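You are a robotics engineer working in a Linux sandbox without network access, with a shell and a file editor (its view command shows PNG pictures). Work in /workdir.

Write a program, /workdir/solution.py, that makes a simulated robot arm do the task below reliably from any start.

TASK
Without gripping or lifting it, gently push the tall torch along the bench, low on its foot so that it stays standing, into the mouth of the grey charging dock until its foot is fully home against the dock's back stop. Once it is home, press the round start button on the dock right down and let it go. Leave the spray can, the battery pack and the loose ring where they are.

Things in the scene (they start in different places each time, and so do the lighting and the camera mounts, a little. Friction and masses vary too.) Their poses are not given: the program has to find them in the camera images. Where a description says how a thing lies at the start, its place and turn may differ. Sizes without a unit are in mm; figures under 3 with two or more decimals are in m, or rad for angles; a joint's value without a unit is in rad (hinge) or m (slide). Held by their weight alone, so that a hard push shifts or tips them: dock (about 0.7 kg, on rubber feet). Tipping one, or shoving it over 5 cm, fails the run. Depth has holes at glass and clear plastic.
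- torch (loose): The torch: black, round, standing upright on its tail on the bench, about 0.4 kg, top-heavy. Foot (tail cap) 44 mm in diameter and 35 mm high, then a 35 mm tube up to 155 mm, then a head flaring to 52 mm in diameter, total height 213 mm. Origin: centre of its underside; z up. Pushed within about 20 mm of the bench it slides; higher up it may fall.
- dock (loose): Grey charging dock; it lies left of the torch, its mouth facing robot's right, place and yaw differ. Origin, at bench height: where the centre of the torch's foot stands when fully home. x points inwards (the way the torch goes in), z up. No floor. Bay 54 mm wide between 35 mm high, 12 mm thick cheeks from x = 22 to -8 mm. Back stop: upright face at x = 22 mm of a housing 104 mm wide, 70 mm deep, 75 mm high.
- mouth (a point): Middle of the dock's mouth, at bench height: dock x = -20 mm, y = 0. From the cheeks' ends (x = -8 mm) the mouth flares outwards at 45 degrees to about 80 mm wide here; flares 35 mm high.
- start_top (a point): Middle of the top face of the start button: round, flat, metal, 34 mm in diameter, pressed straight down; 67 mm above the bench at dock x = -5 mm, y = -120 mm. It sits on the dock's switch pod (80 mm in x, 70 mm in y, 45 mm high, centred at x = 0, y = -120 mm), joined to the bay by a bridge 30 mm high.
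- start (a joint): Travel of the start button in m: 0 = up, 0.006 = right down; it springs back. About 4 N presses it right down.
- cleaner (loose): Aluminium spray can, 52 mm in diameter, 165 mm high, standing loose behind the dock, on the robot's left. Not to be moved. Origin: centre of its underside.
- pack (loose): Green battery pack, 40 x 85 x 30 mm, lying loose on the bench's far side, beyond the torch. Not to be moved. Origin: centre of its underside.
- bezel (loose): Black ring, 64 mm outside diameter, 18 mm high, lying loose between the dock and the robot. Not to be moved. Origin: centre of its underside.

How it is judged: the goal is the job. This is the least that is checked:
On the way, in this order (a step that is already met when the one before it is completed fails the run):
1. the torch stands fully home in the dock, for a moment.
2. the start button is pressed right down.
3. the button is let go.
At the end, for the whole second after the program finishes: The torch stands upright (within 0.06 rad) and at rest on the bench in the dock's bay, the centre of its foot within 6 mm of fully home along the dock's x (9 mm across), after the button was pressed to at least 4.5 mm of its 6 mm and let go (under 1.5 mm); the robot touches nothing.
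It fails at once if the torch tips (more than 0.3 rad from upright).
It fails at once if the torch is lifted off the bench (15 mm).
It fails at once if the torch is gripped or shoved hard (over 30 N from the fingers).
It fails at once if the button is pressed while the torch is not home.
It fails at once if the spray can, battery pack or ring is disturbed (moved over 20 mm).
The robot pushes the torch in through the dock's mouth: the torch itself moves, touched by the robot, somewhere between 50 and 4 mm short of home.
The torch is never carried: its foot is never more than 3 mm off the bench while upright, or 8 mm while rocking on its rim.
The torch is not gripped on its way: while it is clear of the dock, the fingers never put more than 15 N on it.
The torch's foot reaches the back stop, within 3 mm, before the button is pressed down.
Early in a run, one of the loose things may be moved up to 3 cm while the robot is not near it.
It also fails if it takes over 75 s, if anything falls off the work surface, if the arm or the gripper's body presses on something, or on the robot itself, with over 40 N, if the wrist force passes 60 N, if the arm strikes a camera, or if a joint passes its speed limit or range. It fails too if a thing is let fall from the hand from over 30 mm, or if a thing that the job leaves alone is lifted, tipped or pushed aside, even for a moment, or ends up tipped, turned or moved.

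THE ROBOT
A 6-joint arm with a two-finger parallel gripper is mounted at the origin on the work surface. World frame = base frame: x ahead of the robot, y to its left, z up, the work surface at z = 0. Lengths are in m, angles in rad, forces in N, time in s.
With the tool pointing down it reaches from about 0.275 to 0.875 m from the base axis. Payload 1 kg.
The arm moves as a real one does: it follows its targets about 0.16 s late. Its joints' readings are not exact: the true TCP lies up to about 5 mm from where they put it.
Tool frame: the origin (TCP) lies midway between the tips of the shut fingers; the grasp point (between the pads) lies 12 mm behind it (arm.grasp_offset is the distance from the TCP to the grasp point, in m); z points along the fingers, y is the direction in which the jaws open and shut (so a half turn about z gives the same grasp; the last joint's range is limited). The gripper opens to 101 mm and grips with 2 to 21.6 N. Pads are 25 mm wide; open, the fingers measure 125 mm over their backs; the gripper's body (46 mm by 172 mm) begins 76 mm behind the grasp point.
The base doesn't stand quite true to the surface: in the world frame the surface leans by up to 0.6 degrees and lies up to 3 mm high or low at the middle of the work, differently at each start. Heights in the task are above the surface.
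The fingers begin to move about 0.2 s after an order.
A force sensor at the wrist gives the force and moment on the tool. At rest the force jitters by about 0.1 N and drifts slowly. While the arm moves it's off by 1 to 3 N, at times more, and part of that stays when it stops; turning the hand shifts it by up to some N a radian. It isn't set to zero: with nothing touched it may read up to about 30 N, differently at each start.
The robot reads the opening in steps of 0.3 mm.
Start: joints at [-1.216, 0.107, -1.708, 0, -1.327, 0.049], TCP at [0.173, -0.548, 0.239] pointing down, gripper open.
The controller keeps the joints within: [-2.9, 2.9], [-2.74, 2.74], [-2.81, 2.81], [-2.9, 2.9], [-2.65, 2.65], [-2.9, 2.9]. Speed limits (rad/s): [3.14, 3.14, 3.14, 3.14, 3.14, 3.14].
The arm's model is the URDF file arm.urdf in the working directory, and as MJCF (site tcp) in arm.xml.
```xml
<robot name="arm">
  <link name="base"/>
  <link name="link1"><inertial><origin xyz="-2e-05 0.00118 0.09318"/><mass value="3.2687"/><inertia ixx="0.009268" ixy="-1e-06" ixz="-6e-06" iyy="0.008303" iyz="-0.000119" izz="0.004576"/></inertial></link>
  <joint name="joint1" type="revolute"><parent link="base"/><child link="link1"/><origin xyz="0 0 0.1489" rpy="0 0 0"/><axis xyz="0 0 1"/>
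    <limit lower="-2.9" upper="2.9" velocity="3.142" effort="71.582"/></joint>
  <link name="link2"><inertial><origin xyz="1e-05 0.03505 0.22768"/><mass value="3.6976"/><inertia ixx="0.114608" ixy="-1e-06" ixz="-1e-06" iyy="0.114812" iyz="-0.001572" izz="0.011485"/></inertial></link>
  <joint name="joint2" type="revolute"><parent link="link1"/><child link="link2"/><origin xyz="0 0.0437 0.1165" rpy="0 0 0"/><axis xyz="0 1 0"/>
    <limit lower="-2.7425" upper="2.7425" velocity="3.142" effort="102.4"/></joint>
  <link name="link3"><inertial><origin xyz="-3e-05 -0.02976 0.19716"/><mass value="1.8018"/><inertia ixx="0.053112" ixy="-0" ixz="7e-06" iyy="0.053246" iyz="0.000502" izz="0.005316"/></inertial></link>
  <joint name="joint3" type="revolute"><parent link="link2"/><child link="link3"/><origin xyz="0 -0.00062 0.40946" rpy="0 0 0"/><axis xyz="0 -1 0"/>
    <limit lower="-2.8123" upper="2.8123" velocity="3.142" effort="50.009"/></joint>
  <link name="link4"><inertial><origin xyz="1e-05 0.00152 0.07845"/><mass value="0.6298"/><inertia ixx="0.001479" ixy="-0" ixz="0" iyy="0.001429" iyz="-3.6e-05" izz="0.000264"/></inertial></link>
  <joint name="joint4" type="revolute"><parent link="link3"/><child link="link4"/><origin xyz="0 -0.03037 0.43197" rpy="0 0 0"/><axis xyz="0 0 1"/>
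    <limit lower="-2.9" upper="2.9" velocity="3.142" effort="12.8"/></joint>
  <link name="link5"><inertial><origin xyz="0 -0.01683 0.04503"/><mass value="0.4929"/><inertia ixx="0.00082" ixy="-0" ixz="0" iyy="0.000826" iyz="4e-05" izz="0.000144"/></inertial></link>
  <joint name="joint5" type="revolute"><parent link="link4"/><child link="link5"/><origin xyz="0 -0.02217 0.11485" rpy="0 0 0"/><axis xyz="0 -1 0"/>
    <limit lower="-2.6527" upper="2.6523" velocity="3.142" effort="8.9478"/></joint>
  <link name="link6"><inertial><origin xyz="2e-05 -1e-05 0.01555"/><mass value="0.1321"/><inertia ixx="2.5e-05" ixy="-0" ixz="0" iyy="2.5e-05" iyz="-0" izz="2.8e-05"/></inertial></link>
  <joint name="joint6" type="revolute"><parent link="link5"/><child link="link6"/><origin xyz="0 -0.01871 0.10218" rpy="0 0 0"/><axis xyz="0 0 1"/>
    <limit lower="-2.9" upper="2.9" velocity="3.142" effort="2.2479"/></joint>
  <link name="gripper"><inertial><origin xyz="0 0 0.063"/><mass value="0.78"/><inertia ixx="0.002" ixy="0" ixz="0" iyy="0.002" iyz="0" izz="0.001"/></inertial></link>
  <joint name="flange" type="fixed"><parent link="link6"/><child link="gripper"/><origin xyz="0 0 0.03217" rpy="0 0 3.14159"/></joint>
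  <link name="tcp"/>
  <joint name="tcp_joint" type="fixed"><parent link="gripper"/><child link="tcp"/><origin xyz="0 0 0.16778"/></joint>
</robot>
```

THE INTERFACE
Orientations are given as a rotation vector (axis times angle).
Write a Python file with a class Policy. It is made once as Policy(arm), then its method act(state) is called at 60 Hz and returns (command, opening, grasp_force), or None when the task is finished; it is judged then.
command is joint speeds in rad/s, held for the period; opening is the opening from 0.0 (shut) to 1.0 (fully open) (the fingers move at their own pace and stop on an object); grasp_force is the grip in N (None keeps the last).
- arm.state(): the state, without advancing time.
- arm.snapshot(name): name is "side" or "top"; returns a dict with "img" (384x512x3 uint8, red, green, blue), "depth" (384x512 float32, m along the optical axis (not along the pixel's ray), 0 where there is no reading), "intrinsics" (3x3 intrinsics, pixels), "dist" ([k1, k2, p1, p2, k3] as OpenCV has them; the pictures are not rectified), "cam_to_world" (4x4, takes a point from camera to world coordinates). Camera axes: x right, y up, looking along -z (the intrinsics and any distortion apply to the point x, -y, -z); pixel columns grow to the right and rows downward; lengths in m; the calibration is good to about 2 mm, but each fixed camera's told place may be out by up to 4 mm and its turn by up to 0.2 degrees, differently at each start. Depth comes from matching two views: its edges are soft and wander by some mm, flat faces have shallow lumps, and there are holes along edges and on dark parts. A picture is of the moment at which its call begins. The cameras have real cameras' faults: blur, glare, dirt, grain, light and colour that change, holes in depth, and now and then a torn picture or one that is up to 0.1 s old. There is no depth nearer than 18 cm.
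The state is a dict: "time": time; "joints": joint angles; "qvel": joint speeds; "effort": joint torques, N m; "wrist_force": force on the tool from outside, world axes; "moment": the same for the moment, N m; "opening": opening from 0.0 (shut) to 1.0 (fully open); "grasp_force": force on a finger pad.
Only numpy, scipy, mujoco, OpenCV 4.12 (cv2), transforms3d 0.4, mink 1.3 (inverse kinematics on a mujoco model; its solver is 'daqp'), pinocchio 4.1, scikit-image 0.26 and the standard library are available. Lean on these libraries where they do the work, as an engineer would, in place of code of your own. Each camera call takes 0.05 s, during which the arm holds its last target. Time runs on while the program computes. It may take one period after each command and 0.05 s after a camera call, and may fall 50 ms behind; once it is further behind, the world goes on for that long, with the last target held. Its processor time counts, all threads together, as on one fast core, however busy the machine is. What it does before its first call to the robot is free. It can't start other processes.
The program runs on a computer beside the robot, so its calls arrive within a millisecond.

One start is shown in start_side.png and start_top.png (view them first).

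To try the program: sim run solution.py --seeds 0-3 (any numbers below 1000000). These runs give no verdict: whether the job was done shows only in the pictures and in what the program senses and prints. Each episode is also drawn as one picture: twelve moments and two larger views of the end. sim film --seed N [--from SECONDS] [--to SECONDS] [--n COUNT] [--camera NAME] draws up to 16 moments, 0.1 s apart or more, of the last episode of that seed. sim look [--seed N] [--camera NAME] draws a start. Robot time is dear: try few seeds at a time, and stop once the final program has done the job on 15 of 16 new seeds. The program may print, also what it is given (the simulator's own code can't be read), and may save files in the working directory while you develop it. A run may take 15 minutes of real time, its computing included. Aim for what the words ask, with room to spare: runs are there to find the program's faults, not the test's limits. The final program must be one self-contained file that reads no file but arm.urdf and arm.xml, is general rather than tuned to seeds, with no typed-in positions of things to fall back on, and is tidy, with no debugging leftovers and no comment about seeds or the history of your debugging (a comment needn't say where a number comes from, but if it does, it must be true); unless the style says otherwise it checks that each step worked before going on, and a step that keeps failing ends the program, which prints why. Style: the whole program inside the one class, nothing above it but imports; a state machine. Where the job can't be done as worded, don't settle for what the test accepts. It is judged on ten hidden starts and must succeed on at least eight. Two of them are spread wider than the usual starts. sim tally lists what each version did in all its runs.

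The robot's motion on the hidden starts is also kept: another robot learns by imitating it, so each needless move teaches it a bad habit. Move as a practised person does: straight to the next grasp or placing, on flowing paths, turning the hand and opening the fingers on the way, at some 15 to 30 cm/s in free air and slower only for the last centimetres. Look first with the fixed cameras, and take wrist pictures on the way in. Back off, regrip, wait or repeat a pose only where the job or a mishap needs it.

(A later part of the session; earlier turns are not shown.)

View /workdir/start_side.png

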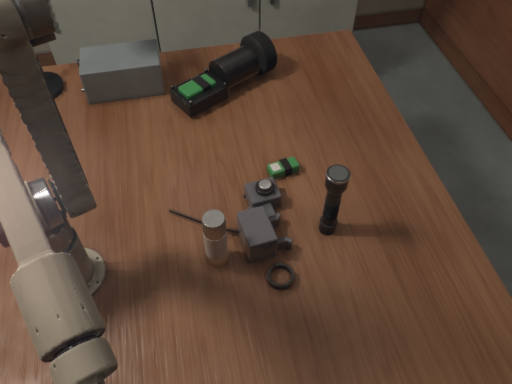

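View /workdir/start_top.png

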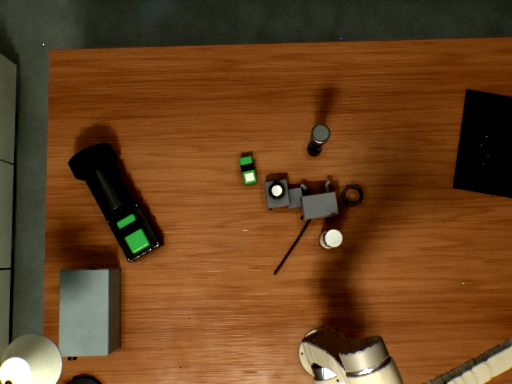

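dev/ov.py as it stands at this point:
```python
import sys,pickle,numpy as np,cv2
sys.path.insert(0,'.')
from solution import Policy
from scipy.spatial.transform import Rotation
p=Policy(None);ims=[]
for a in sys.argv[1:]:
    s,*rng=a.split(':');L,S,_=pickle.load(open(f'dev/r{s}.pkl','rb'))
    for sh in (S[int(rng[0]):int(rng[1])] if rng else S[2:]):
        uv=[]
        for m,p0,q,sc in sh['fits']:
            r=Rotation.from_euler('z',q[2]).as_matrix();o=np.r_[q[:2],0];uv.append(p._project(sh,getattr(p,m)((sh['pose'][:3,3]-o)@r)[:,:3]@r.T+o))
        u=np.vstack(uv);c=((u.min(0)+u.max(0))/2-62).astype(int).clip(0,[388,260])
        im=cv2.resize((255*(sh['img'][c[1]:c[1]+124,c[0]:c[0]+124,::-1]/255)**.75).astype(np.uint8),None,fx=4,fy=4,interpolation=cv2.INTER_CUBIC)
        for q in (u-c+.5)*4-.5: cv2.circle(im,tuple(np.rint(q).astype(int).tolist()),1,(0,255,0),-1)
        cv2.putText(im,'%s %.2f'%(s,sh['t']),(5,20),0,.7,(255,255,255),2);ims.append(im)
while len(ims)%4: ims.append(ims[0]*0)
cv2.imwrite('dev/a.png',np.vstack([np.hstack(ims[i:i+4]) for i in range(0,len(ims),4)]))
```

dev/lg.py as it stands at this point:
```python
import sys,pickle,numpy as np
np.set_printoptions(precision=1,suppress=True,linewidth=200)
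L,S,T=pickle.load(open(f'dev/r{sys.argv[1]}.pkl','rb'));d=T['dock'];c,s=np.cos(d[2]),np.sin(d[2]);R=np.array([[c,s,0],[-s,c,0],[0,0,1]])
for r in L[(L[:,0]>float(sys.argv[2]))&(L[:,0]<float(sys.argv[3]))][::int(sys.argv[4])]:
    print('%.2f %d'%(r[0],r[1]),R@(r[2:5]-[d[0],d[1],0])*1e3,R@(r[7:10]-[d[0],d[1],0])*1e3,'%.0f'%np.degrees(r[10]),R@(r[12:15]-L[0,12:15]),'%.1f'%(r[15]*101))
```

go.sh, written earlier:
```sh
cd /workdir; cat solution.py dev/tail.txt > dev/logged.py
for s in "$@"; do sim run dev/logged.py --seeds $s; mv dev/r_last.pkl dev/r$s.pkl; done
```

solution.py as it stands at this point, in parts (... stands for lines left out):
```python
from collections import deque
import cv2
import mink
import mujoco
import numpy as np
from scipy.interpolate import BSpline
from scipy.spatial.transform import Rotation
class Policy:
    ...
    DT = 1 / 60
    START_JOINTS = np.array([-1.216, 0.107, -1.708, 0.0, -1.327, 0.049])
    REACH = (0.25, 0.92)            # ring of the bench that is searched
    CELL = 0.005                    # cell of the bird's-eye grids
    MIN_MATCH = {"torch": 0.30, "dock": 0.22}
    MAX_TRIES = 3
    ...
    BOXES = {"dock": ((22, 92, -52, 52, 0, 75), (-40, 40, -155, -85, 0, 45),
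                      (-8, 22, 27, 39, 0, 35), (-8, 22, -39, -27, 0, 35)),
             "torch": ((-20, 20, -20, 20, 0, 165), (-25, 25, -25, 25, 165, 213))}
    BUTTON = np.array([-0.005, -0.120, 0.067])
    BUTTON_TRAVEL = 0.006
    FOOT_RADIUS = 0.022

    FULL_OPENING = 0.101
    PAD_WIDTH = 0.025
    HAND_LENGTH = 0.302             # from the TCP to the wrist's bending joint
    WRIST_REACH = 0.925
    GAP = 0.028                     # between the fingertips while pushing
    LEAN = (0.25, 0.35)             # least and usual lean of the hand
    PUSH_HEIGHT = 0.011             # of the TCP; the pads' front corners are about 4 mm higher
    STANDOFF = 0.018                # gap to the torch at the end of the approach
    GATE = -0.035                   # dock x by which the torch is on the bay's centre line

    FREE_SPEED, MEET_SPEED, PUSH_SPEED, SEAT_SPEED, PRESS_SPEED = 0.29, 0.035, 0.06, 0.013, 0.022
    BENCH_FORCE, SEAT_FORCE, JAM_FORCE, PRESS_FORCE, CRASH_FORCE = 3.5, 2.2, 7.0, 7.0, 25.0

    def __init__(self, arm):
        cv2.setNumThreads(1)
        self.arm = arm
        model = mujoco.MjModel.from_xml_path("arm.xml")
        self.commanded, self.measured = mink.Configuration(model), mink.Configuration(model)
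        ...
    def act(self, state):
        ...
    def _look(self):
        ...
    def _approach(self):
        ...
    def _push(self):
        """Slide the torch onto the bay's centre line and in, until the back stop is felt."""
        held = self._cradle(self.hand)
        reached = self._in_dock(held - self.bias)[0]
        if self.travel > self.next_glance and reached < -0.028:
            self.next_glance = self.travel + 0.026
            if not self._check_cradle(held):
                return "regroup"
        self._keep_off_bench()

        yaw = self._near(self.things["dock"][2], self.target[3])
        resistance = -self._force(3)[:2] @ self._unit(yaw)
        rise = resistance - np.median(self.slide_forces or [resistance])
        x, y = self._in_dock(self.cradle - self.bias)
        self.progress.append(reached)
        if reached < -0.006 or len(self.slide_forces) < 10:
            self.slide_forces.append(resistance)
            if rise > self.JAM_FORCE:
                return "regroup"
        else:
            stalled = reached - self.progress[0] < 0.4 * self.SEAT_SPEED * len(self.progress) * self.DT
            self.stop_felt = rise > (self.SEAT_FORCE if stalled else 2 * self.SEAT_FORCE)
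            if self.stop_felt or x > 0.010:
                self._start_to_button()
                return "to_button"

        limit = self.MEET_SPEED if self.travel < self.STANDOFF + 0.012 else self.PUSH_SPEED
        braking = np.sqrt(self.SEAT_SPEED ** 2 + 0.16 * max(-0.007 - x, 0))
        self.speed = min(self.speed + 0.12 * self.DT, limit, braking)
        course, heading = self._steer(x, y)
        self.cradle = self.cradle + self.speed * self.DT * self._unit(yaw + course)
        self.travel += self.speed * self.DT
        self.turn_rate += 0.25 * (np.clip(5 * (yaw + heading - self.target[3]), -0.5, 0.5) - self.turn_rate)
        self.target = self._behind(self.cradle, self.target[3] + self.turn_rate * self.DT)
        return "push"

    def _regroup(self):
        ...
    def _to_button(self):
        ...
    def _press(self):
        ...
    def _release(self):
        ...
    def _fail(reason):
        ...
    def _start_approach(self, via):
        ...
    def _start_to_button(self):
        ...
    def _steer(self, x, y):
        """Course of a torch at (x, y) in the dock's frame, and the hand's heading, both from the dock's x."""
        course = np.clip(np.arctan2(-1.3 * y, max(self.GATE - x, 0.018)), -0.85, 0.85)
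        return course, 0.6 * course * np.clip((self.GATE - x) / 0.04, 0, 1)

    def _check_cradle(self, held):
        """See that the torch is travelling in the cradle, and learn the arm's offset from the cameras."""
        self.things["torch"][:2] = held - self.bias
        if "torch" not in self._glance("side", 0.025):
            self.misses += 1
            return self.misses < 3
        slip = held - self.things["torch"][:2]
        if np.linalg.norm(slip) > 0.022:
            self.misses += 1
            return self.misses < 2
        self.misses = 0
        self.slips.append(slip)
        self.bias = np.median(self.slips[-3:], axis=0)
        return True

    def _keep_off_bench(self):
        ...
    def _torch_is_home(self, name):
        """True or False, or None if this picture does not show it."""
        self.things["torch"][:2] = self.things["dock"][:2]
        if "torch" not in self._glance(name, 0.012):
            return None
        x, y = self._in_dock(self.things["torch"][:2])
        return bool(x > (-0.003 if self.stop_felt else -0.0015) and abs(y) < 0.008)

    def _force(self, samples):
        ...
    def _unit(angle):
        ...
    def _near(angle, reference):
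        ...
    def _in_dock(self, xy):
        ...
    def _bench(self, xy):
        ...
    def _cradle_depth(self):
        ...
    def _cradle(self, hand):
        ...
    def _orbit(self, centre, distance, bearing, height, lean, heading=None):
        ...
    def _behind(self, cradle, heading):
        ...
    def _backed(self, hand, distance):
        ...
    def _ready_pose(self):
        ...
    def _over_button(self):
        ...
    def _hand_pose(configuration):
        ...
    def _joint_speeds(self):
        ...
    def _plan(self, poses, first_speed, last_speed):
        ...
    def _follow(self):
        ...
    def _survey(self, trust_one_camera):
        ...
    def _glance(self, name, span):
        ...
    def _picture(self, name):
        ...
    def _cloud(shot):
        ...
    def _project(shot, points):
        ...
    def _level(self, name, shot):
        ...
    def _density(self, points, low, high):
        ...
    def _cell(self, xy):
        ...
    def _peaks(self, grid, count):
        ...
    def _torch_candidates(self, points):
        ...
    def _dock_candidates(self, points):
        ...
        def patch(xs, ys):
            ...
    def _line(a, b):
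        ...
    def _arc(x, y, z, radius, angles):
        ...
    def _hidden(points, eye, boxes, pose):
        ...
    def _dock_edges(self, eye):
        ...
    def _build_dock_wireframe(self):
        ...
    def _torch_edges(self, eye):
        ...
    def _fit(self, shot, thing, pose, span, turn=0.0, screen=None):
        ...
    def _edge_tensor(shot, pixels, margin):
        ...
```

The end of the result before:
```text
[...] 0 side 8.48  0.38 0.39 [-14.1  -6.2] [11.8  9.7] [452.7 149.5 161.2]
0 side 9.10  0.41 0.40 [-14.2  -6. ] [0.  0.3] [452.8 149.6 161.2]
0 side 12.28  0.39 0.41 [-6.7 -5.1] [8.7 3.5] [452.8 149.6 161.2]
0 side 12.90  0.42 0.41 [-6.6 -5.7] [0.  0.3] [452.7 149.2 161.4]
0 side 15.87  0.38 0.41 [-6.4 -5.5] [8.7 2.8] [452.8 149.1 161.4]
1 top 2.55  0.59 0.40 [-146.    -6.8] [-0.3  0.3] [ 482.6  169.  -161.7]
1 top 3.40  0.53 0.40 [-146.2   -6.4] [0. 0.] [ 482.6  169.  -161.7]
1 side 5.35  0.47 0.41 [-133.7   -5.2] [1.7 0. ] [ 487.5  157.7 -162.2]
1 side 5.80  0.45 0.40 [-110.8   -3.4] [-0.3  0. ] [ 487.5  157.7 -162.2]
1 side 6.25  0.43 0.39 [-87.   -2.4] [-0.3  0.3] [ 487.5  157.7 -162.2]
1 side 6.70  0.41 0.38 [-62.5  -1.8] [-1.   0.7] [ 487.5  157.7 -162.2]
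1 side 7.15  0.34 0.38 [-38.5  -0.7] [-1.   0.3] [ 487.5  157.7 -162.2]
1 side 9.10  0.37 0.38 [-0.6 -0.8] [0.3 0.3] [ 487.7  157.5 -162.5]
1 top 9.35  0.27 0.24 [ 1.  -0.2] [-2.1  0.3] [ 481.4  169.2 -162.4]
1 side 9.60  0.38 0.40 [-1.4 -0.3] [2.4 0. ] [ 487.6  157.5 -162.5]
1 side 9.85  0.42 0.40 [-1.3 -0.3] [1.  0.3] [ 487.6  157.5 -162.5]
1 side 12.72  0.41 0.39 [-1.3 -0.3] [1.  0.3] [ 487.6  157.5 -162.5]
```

```bash
cd /workdir; cat > dev/ed.py <<'E'
s=open('solution.py').read()
def rep(a,b,n=1):
    global s
    assert s.count(a)==n,(a,s.count(a)); s=s.replace(a,b)
def between(a,b,new):
    global s
    i=s.index(a);j=s.index(b,i);s=s[:i]+new+s[j:]
def save(): open('solution.py','w').write(s)
E
cat > /tmp/e.py <<'E'
exec(open('dev/ed.py').read())
rep('GAP = 0.028','GAP = 0.030')
rep('''max(self.GATE - x, 0.018)), -0.85, 0.85)
        return course, 0.6 * course * np.clip((self.GATE - x) / 0.04, 0, 1)''','''max(self.GATE - x, 0.014)), -0.8, 0.8)
        return course, np.clip(course, -0.65, 0.65) * np.clip((self.GATE - x) / 0.055, 0, 1)''')
rep('-0.5, 0.5) - self.turn_rate','-0.7, 0.7) - self.turn_rate')
rep('''and reached < -0.028:
            self.next_glance = self.travel + 0.026''','''and reached < -0.026:
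            self.next_glance = self.travel + np.clip(0.4 * (-reached - 0.015), 0.016, 0.035)''')
rep('''        self.bias = np.median(self.slips[-3:], axis=0)
''','''        # A late picture errs along the way, so a median is taken there; across it the newest is best.
        ahead = self._unit(self.hand[3])
        self.bias = slip + (np.median(np.array(self.slips[-3:]) @ ahead) - slip @ ahead) * ahead
''')
rep('''rise > (self.SEAT_FORCE if stalled else 2 * self.SEAT_FORCE)
            if self.stop_felt or x > 0.010:''','''rise > (self.SEAT_FORCE if stalled else 1.5 * self.SEAT_FORCE)
            if self.stop_felt or x > 0.006:''')
rep('3.5, 2.2, 7.0, 7.0, 25.0','3.5, 1.5, 6.0, 7.0, 25.0')
rep('else -0.0015)','else -0.002)')
rep('if reached < -0.006 or len','if reached < -0.004 or len')
save()
E
python /tmp/e.py; python dev/off.py | grep -v Done | cut -c1-200; bash dev/go.sh 0 2 3 4
```

```text
done [0.54  0.023 2.637] [-0.179  0.044] r0.70 {'body': 17, 'arm': 13, 'can': 152, 'dock': 14, 'fing': 21, 'y25': 0} v1.3 e0.0 [3.1 4.5 1.7 0.8 0.7]
done [0.533 0.197 3.19 ] [-0.096  0.044] r0.66 {'body': 17, 'arm': 13, 'can': 79, 'dock': 14, 'fing': 20, 'y25': 0} v1.4 e0.0 [3.7 3.3 1.7 0.8 0.7]
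done [ 0.589 -0.067  3.394] [-0.164  0.051] r0.75 {'body': 15, 'arm': 9, 'can': 117, 'dock': 14, 'fing': 21, 'y25': 0} v1.6 e0.0 [3.6 4.3 1.7 0.8 0.7]
done [0.466 0.081 2.623] [-0.169  0.024] r0.61 {'body': 17, 'arm': 13, 'can': 127, 'dock': 14, 'fing': 21, 'y25': 0} v1.3 e0.0 [3.1 4.3 1.7 0.8 0.7]
done [0.535 0.066 3.689] [-0.092  0.026] r0.62 {'body': 17, 'arm': 13, 'can': 127, 'dock': 14, 'fing': 21, 'y25': 0} v1.7 e0.0 [3.6 3.1 1.7 0.8 0.7]
done [0.551 0.068 2.74 ] [-0.115  0.004] r0.66 {'body': 17, 'arm': 13, 'can': 98, 'dock': 14, 'fing': 21, 'y25': 0} v1.4 e0.0 [3.4 3.4 1.7 0.8 0.7]
done [0.507 0.258 3.619] [-0.148  0.01 ] r0.72 {'body': 17, 'arm': 13, 'can': 99, 'dock': 14, 'fing': 21, 'y25': 0} v1.5 e0.0 [4.4 3.9 1.7 0.8 0.7]
done [0.531 0.048 3.022] [-0.1   -0.038] r0.63 {'body': 17, 'arm': 13, 'can': 124, 'dock': 14, 'fing': 21, 'y25': 0} v1.4 e0.0 [3.7 3.3 1.7 0.8 0.7]
done [0.418 0.236 3.457] [-0.158  0.053] r0.64 {'body': 17, 'arm': 13, 'can': 82, 'dock': 14, 'fing': 21, 'y25': 0} v1.4 e0.0 [3.9 4.3 1.7 0.8 0.7]
done [ 0.474 -0.023  3.087] [-0.108 -0.038] r0.58 {'body': 17, 'arm': 13, 'can': 81, 'dock': 14, 'fing': 21, 'y25': 0} v1.5 e0.0 [3.5 3.4 1.7 0.8 0.7]
done [ 0.489 -0.005  2.691] [-0.128 -0.028] r0.61 {'body': 17, 'arm': 13, 'can': 129, 'dock': 14, 'fing': 21, 'y25': 0} v1.4 e0.0 [3.3 3.6 1.7 0.8 0.7]
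done [0.444 0.278 2.993] [-0.171  0.018] r0.66 {'body': 17, 'arm': 13, 'can': 154, 'dock': 14, 'fing': 21, 'y25': 0} v1.3 e0.0 [3.9 4.3 1.7 0.8 0.7]
done [0.497 0.283 3.141] [-0.142  0.017] r0.70 {'body': 17, 'arm': 13, 'can': 161, 'dock': 14, 'fing': 21, 'y25': 0} v1.4 e0.0 [4.1 3.8 1.7 0.8 0.7]
done [0.609 0.095 3.425] [-0.135  0.004] r0.75 {'body': 17, 'arm': 13, 'can': 140, 'dock': 14, 'fing': 21, 'y25': 0} v1.5 e0.0 [4.  3.7 1.7 0.8 0.7]
done [0.491 0.199 3.374] [-0.096 -0.054] r0.63 {'body': 17, 'arm': 13, 'can': 134, 'dock': 14, 'fing': 19, 'y25': 0} v1.4 e0.0 [4.2 3.4 1.7 0.8 0.7]
done [0.604 0.288 2.608] [-0.102  0.067] r0.73 {'body': 17, 'arm': 13, 'can': 157, 'dock': 14, 'fing': 19, 'y25': 1} v1.3 e0.0 [3.7 3.6 1.7 0.8 0.7]
done [0.433 0.29  3.571] [-0.106 -0.003] r0.63 {'body': 17, 'arm': 13, 'can': 92, 'dock': 14, 'fing': 21, 'y25': 0} v1.4 e0.0 [4.3 3.2 1.7 0.8 0.7]
done [0.576 0.271 2.884] [-0.131 -0.008] r0.74 {'body': 17, 'arm': 13, 'can': 154, 'dock': 14, 'fing': 21, 'y25': 0} v1.3 e0.0 [4.2 3.6 1.7 0.8 0.7]
done [0.409 0.198 3.267] [-0.177  0.031] r0.63 {'body': 17, 'arm': 13, 'can': 79, 'dock': 14, 'fing': 21, 'y25': 0} v1.4 e0.0 [3.8 4.4 1.7 0.8 0.7]
done [0.567 0.115 3.614] [-0.174  0.048] r0.75 {'body': 17, 'arm': 11, 'can': 82, 'dock': 14, 'fing': 21, 'y25': 0} v1.6 e0.0 [4.1 4.5 1.7 0.8 0.7]
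done [0.476 0.084 3.654] [-0.129 -0.034] r0.61 {'body': 17, 'arm': 13, 'can': 93, 'dock': 14, 'fing': 21, 'y25': 0} v1.6 e0.0 [4.  3.7 1.7 0.8 0.7]
done [0.595 0.006 2.729] [-0.154  0.012] r0.74 {'body': 17, 'arm': 13, 'can': 118, 'dock': 14, 'fing': 21, 'y25': 0} v1.4 e0.0 [3.4 4.  1.7 0.8 0.7]
done [0.578 0.133 2.909] [-0.143  0.045] r0.72 {'body': 17, 'arm': 13, 'can': 125, 'dock': 14, 'fing': 21, 'y25': 0} v1.4 e0.0 [3.6 4.  1.7 0.8 0.7]
done [0.611 0.06  3.199] [-0.127  0.049] r0.74 {'body': 17, 'arm': 13, 'can': 87, 'dock': 14, 'fing': 21, 'y25': 0} v1.5 e0.0 [3.6 3.7 1.7 0.8 0.7]
done [0.55 0.1  1.57] [-0.14  0.03] r0.55 {'body': 17, 'arm': 13, 'can': 105, 'dock': 14, 'fing': 21, 'y25': 0} v1.2 e0.0 [2.8 3.8 1.7 0.8 0.7]
seed 0: ran (12.23 s, 0.05 s of it while the program computed)
  peaks (forces smoothed over 0.04 s; joint_speed as a share of its limit): {'wrist_N': 12.38, 'joint_speed': 0.39}
  printed:
    0.00 look->approach torch [0.563 0.06 ] dock [0.458 0.14  2.799] lean 0.35 tries 1
      2.02 approach top 0.58 d[-0.3  0.   0. ] | 0.31 d[-0.3 -0.  -4.8] rel [-125.6   39.8] bias [0. 0.]
      2.85 approach top 0.52 d[0. 0. 0.] | 0.32 d[0.  0.3 0. ] rel [-125.7   40.1] bias [0. 0.]
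    3.50 approach->push 
      4.60 push side 0.43 d[ 4.9 -2.4  0. ] | 0.41 d[0.3 0.  4.8] rel [-118.6   33.9] bias [0. 0.]
      5.23 push side 0.42 d[0.3 0.3 0. ] | 0.40 d[0. 0. 0.] rel [-87.7  18. ] bias [-4.9  2.4]
      5.78 push side 0.36 d[1.  0.7 0. ] | 0.42 d[0. 0. 0.] rel [-61.    5.5] bias [-5.2  2.1]
      6.15 push side 0.34 d[0.3 0.  0. ] | 0.41 d[0. 0. 0.] rel [-42.    0.7] bias [-5.9  1.1]
    7.52 push->to_button True bias [-4.2  0.4] lift 0.0 rise 1.5
      7.93 to_button side 0.37 d[1.7 0.3 0. ] | 0.39 d[0.5 0.1 4.8] rel [-1.  -0.6] bias [-4.2  0.4]
    9.23 to_button->press 
    10.17 press->release bottom 1.2 give 5.7 True
      10.88 release side 0.37 d[1. 0. 0.] | 0.41 d[ 0.  -0.3  0. ] rel [-0.8 -0.6] bias [-4.2  0.4]
    Done: the torch is home, and the start button was pressed and let go.
    10.88 release->done 
seed 0 drawn, picture: /workdir/pics/film_16_0.png
1 run
seed 2: ran (13.17 s)
  peaks (forces smoothed over 0.04 s; joint_speed as a share of its limit): {'wrist_N': 11.74, 'joint_speed': 0.4}
  printed:
    0.00 look->approach torch [0.654 0.136] dock [0.533 0.196 2.855] lean 0.35 tries 1
      2.37 approach top 0.55 d[0.3 0.  0. ] | 0.39 d[-0.7  0.   0. ] rel [-133.6   22.9] bias [0. 0.]
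      3.20 approach top 0.53 d[0.3 0.  0. ] | 0.38 d[0.  0.3 0. ] rel [-134.1   23.1] bias [0. 0.]
    3.90 approach->push 
      5.00 push side 0.43 d[ 7.6 -3.5  0. ] | 0.47 d[ 0.7 -0.3  0. ] rel [-127.7   20.2] bias [0. 0.]
      5.63 push side 0.38 d[1.  2.4 0. ] | 0.43 d[-0.3  0.   0. ] rel [-95.4   8.2] bias [-7.6  3.5]
      6.22 push side 0.36 d[-0.3 -1.4  0. ] | 0.43 d[0.3 0.  0. ] rel [-63.8   4. ] bias [-8.8  1.1]
      6.60 push side 0.30 d[ 0.3 -0.7  0. ] | 0.43 d[-0.2 -0.1 -4.8] rel [-44.    1.5] bias [-8.1  2.4]
      6.95 push side 0.32 d[0.7 1.7 0. ] | 0.42 d[0. 0. 0.] rel [-26.3  -1.8] bias [-8.3  3. ]
    8.28 push->to_button True bias [-9.4  1.4] lift 0.0 rise 1.6
      8.70 to_button side 0.35 d[ 0.3 -0.7  0. ] | 0.38 d[0.3 0.  0. ] rel [-0.2  0.6] bias [-9.4  1.4]
    10.00 to_button->press 
    11.10 press->release bottom -1.8 give 5.5 True
      11.82 release side 0.37 d[ 0.  -0.7  0. ] | 0.40 d[0.3 0.  0. ] rel [0.1 0.7] bias [-9.4  1.4]
    Done: the torch is home, and the start button was pressed and let go.
    11.82 release->done 
seed 2 drawn, picture: /workdir/pics/film_17_2.png
1 run
seed 3: ran (13.18 s, 0.05 s of it while the program computed)
  peaks (forces smoothed over 0.04 s; joint_speed as a share of its limit): {'wrist_N': 13.76, 'joint_speed': 0.46}
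  printed:
    0.00 look->approach torch [0.641 0.01 ] dock [ 0.486 -0.005 -3.086] lean 0.35 tries 1
      2.07 approach top 0.57 d[0. 0. 0.] | 0.42 d[0.  0.3 0. ] rel [-155.5   -6.4] bias [0. 0.]
      2.93 approach top 0.51 d[0. 0. 0.] | 0.41 d[-0.3 -0.2 -4.8] rel [-155.7   -7.3] bias [0. 0.]
    3.77 approach->push 
      4.87 push side 0.43 d[ 4.5 -3.8  0. ] | 0.40 d[ 0.2 -0.2  4.8] rel [-145.3   -1.8] bias [0. 0.]
      5.50 push side 0.36 d[-1.4 -2.8  0. ] | 0.40 d[0. 0. 0.] rel [-109.8    2.2] bias [-4.5  3.8]
      6.13 push side 0.35 d[0.3 1.7 0. ] | 0.40 d[0. 0. 0.] rel [-76.   -0.5] bias [-3.9  6.5]
      6.60 push side 0.33 d[0.  0.3 0. ] | 0.40 d[0. 0. 0.] rel [-51.2  -0.8] bias [-4.3  4.8]
      6.93 push side 0.34 d[-0.3  0.   0. ] | 0.38 d[0. 0. 0.] rel [-33.6  -0.6] bias [-4.2  4.5]
    8.43 push->to_button True bias [-5.2  4.4] lift 0.0 rise 1.5
      8.85 to_button side 0.33 d[-1.  0.  0.] | 0.38 d[ 0.5 -0.2 -4.8] rel [ 1.5 -0.3] bias [-5.2  4.4]
    10.15 to_button->press 
    11.12 press->release bottom 0.2 give 5.6 True
      11.83 release side 0.37 d[-1.3 -0.3  0. ] | 0.36 d[-0.7 -1.   0. ] rel [ 0.6 -0.7] bias [-5.2  4.4]
    Done: the torch is home, and the start button was pressed and let go.
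    11.83 release->done 
seed 3 drawn, picture: /workdir/pics/film_18_3.png
1 run
seed 4: ran (12.93 s, 0.05 s of it while the program computed)
  peaks (forces smoothed over 0.04 s; joint_speed as a share of its limit): {'wrist_N': 11.93, 'joint_speed': 0.42}
  printed:
    0.00 look->approach torch [0.694 0.092] dock [0.562 0.118 2.854] lean 0.35 tries 1
      2.38 approach top 0.66 d[-0.7 -0.3  0. ] | 0.40 d[ -3.3   1.3 -33.6] rel [-135.6  -16.4] bias [0. 0.]
      3.23 approach top 0.65 d[-0.3  0.3  0. ] | 0.39 d[ 0.3 -0.3  4.8] rel [-134.9  -16.1] bias [0. 0.]
    4.03 approach->push 
      5.13 push side 0.40 d[ 0.7 -4.5  0. ] | 0.36 d[ 2.7 -1.2 25.2] rel [-120.2   -6.5] bias [0. 0.]
      5.77 push side 0.40 d[ 0.3 -0.3  0. ] | 0.33 d[0.3 0.  0. ] rel [-86.3  -2.6] bias [-0.7  4.5]
      6.30 push side 0.31 d[-0.7 -0.3  0. ] | 0.35 d[-0.3 -0.3  0. ] rel [-56.8  -0.8] bias [-0.8  4.8]
      6.63 push side 0.36 d[-0.3  0.3  0. ] | 0.34 d[ 0.8  0.2 -4.8] rel [-38.7  -0.2] bias [-0.5  5.3]
    8.18 push->to_button True bias [-1.   5.2] lift 0.0 rise 1.6
      8.60 to_button side 0.38 d[0.  0.3 0. ] | 0.30 d[-0.2  0.5  4.8] rel [-0.2  0.1] bias [-1.   5.2]
    9.88 to_button->press 
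    10.87 press->release bottom 0.9 give 5.6 True
      11.58 release side 0.36 d[-0.3 -0.3  0. ] | 0.32 d[-0.2 -0.2  4.8] rel [0.1 0.2] bias [-1.   5.2]
    Done: the torch is home, and the start button was pressed and let go.
    11.58 release->done 
seed 4 drawn, picture: /workdir/pics/film_19_4.png
1 run
```

View /workdir/pics/film_17_2.png

```bash
cd /workdir; python dev/ov.py 2:4:11 3:6:11 4:2:6; python dev/lg.py 2 3.5 8.8 6; python dev/lg.py 3 7.3 9 4
```

View /workdir/dev/a.png

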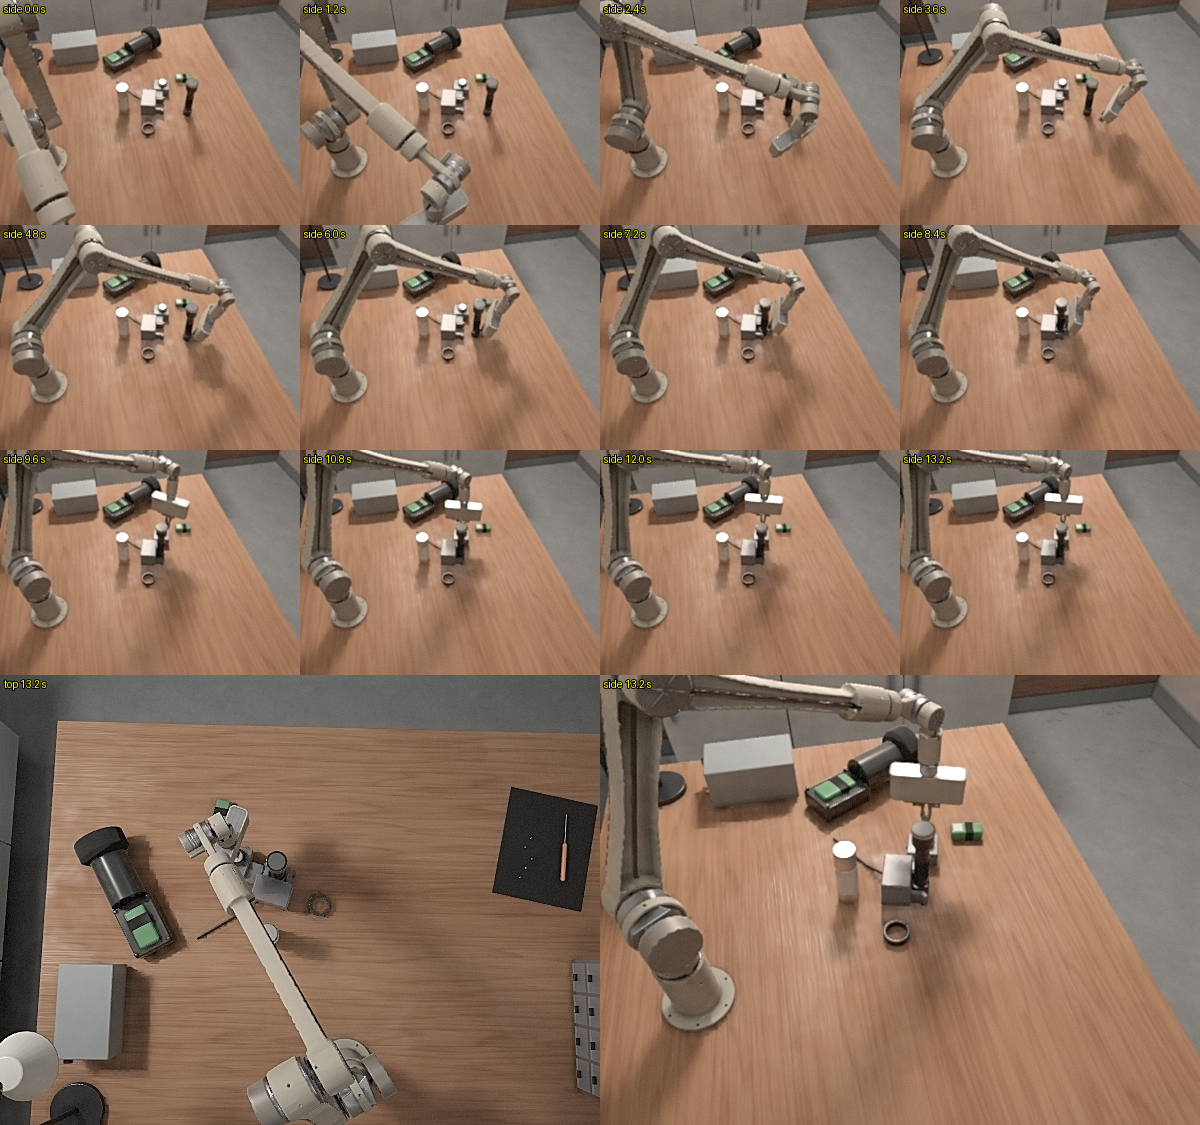

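```text
3.52 1 [-193.4   59.9   29. ] [-190.9   85.3   41.6] 138 [-0.8 -1.5  1.2] 30.1
3.62 1 [-190.6   49.    21.7] [-191.7   69.5   30.8] 140 [ 0.3  1.  -0. ] 30.1
3.72 1 [-185.4   41.6   16.6] [-190.3   57.3   22.2] 143 [-0.6  0.6  0.2] 30.1
3.82 1 [-180.1   37.3   13.6] [-187.    47.    17.6] 145 [ 0.1 -0.8  0.6] 30.1
3.92 2 [-176.3   35.3   12.4] [-183.6   40.1   15.5] 146 [-0.2 -1.   0.2] 30.1
4.02 2 [-172.9   34.4   12.4] [-179.8   36.6   14.2] 146 [-0.4 -0.6 -0.4] 30.1
4.12 2 [-169.5   33.4   12.4] [-175.8   35.7   12.8] 146 [-0.   0.4  0.2] 30.1
4.22 2 [-166.2   32.4   12.4] [-172.7   34.8   13.1] 146 [-0.1 -0.2  0.1] 30.1
4.32 2 [-162.8   31.4   12.4] [-169.4   33.5   13.5] 146 [-0.4 -0.2  0.2] 30.1
4.42 2 [-159.5   30.3   12.4] [-165.8   32.3   13.2] 146 [ 0.1  0.3 -0.1] 30.1
4.52 2 [-156.2   29.2   12.4] [-162.2   31.2   12.9] 146 [ 0.4 -0.1  0.6] 30.1
4.62 2 [-152.8   28.2   12.4] [-158.8   30.    12.9] 147 [-0.4  0.3  0.6] 30.1
4.72 2 [-149.5   27.1   12.4] [-155.4   28.8   12.9] 147 [-0.7  0.2  0.6] 30.1
4.82 2 [-146.    26.    12.4] [-152.8   27.9   12.8] 147 [-1.5 -0.2 -0.2] 30.1
4.92 2 [-141.4   24.7   12.4] [-149.4   27.3   13. ] 147 [-0.9  0.9 -0.4] 30.1
5.07 2 [-135.8   23.    12.3] [-142.9   24.9   12.9] 147 [-1.   0.4 -0.7] 30.1
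5.17 2 [-130.    21.3   12.3] [-138.5   23.2   12.8] 147 [-0.8  0.4 -0.3] 30.1
5.27 2 [-124.2   19.6   12.3] [-134.5   22.3   13. ] 148 [-1.5  0.2 -0.1] 30.1
5.37 2 [-118.5   18.    12.3] [-128.3   20.5   12.9] 148 [-0.5 -0.3 -0.5] 30.1
5.47 2 [-112.7   16.4   12.3] [-122.6   18.7   12.9] 149 [-0.9  0.3 -0.2] 30.1
5.57 2 [-106.9   14.8   12.3] [-116.9   17.2   12.9] 149 [-0.3 -0.3  0.1] 30.1
5.72 2 [-101.1   13.2   12.3] [-108.2   14.8   13. ] 149 [-1.4  0.4  0.2] 30.1
5.82 2 [-95.4  11.3  12.3] [-104.2   13.6   12.8] 150 [-1.3  0.  -0.3] 30.1
5.92 2 [-89.6   9.5  12.3] [-100.    12.6   13. ] 151 [-1.2  1.3  0.1] 30.1
6.02 2 [-83.8   7.8  12.3] [-93.7  10.3  12.9] 153 [-0.7 -0.1  0.1] 30.1
6.12 2 [-77.9   6.4  12.3] [-88.2   8.4  12.9] 155 [-1.   0.1  0.1] 30.1
6.22 2 [-72.    5.   12.3] [-82.2   6.8  12.9] 157 [-1.3  0.1  0.1] 30.1
6.37 2 [-66.2   3.5  12.3] [-74.    4.9  12.8] 159 [-0.5 -0.9  0.4] 30.1
6.47 2 [-60.2   2.3  12.3] [-70.7   4.4  13. ] 159 [-1.6 -0.5  0.4] 30.1
6.57 2 [-54.3   1.3  12.3] [-64.3   3.1  12.8] 160 [-1.7 -0.2  0. ] 30.1
6.72 2 [-48.3   0.6  12.3] [-56.    1.2  13. ] 161 [-1.4 -0.7 -0.6] 30.1
6.82 2 [-42.5   0.1  12.3] [-52.3   0.7  12.8] 162 [-2.5 -0.7  0.8] 30.1
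6.92 2 [-37.4  -0.1  12.3] [-46.7   0.2  12.9] 163 [-1.1  0.2  1.3] 30.1
7.07 2 [-33.2   0.4  12.3] [-38.9  -0.4  12.9] 163 [-0.6 -0.2  0.5] 30.1
7.17 2 [-29.7   0.7  12.2] [-36.3  -0.2  12.8] 163 [-1.6 -0.5  0.6] 30.1
7.27 2 [-27.1   0.9  12.2] [-32.5   0.3  12.8] 163 [-1.1  0.3  1.3] 30.1
7.37 2 [-25.3   1.   12.2] [-29.4   0.6  12.8] 163 [-0.7 -0.3  0.7] 30.1
7.47 2 [-24.    1.1  12.2] [-27.1   0.8  12.8] 163 [-1.2 -0.2  0.7] 30.1
7.57 2 [-22.7   1.1  12.2] [-25.4   0.9  12.7] 163 [-1.2 -0.2  1. ] 30.1
7.67 2 [-21.4   1.2  12.2] [-24.1   0.9  12.7] 163 [-1.4 -0.2  0.8] 30.1
7.77 2 [-20.1   1.2  12.2] [-22.7   1.   12.7] 163 [-0.9 -0.1  0.7] 30.1
7.87 2 [-18.8   1.3  12.2] [-21.4   1.   12.7] 163 [-0.8  0.   0.9] 30.1
7.97 2 [-17.5   1.3  12.2] [-20.    1.1  12.6] 163 [-1.3  0.1  1.1] 30.1
8.07 2 [-16.2   1.3  12.2] [-18.7   1.1  12.6] 163 [-1.1 -0.3  1.4] 30.1
8.17 2 [-14.9   1.3  12.2] [-17.9   1.1  12.6] 163 [-2.   0.1  1.1] 30.1
8.27 2 [-13.6   1.4  12.2] [-17.8   1.1  12.7] 163 [-2.7 -0.1  0.7] 30.1
8.37 4 [-21.3   1.1  13.9] [-17.7   1.1  12.9] 163 [-3.5  0.1  0. ] 30.1
8.47 4 [-30.    0.2  18.3] [-17.8   1.1  13. ] 163 [-2.8  0.1 -0.9] 30.1
8.57 4 [-41.1  -3.3  28.2] [-19.2   1.4  14.1] 164 [ 0.6  0.2 -1.1] 30.1
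8.67 4 [-49.9 -10.4  43.2] [-30.7   0.   20.2] 165 [-0.8 -0.6 -1.1] 30.1
7.32 2 [-34.4  -6.1   8.7] [-40.3  -6.2   9.2] 183 [-0.1  0.1 -0.4] 30.1
7.38 2 [-32.7  -6.1   8.7] [-38.2  -6.1   9.2] 183 [-0.6 -0.  -0.5] 30.1
7.45 2 [-31.5  -6.1   8.7] [-36.1  -6.1   9.2] 183 [-0.5 -0.2 -0.3] 30.1
7.52 2 [-30.6  -6.    8.7] [-34.1  -6.1   9.2] 183 [-1.  -0.  -0.9] 30.1
7.58 2 [-29.7  -6.    8.7] [-32.7  -6.    9.1] 183 [-0.7  0.2 -0.4] 30.1
7.65 2 [-28.8  -6.    8.7] [-31.7  -6.    9.1] 183 [-0.6  0.2 -0.2] 30.1
7.72 2 [-28.   -6.    8.7] [-30.8  -6.    9.1] 183 [-0.7  0.3 -0.2] 30.1
7.78 2 [-27.1  -6.    8.7] [-29.8  -6.    9.1] 183 [-0.5  0.3 -0.1] 30.1
7.85 2 [-26.2  -6.    8.7] [-28.9  -6.    9.1] 183 [-0.6  0.4 -0.1] 30.1
7.92 2 [-25.4  -6.    8.6] [-28.   -6.    9.1] 183 [-0.6  0.   0. ] 30.1
7.98 2 [-24.5  -6.    8.6] [-27.1  -6.    9. ] 183 [-0.5  0.  -0. ] 30.1
8.05 2 [-23.6  -6.    8.6] [-26.2  -6.    9. ] 183 [-0.8  0.1  0.1] 30.1
8.12 2 [-22.8  -6.    8.6] [-25.3  -6.    9. ] 183 [-0.8  0.3  0.2] 30.1
8.18 2 [-21.9  -6.    8.6] [-24.4  -6.    9. ] 183 [-0.7  0.4 -0.1] 30.1
8.25 2 [-21.   -6.    8.6] [-23.6  -6.    9. ] 183 [-0.5 -0.2 -0.2] 30.1
8.32 2 [-20.2  -6.    8.6] [-23.3  -6.    9. ] 183 [-1.2  0.2 -0. ] 30.1
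8.38 2 [-19.3  -6.    8.6] [-23.2  -6.    9.1] 183 [-1.7  0.2 -0. ] 30.1
8.45 4 [-23.6  -6.    9.3] [-23.1  -6.    9.2] 183 [-2.6  0.1 -0.5] 30.1
8.52 4 [-26.6  -6.1  10.3] [-23.   -6.    9.3] 183 [-2.9  0.1 -1.1] 30.1
8.58 4 [-32.   -6.5  12.7] [-23.   -6.    9.3] 183 [-2.2  0.  -1.4] 30.1
8.65 4 [-39.   -7.9  17.3] [-23.2  -6.    9.7] 183 [-0.6 -0.2 -1.4] 30.1
8.72 4 [-46.4 -10.8  24.7] [-25.   -6.1  11.1] 184 [ 1.5  0.2 -1.4] 30.1
8.78 4 [-52.7 -15.2  34.2] [-32.2  -6.7  14.4] 184 [ 1.   0.2 -1.3] 30.1
8.85 4 [-57.3 -21.4  45.5] [-40.4  -8.8  21.1] 186 [ 0.6  0.2 -0.8] 30.1
8.97 4 [-59.8 -29.2  57.7] [-51.8 -16.7  35.8] 190 [-1.4 -0.3 -0.7] 19.1
```

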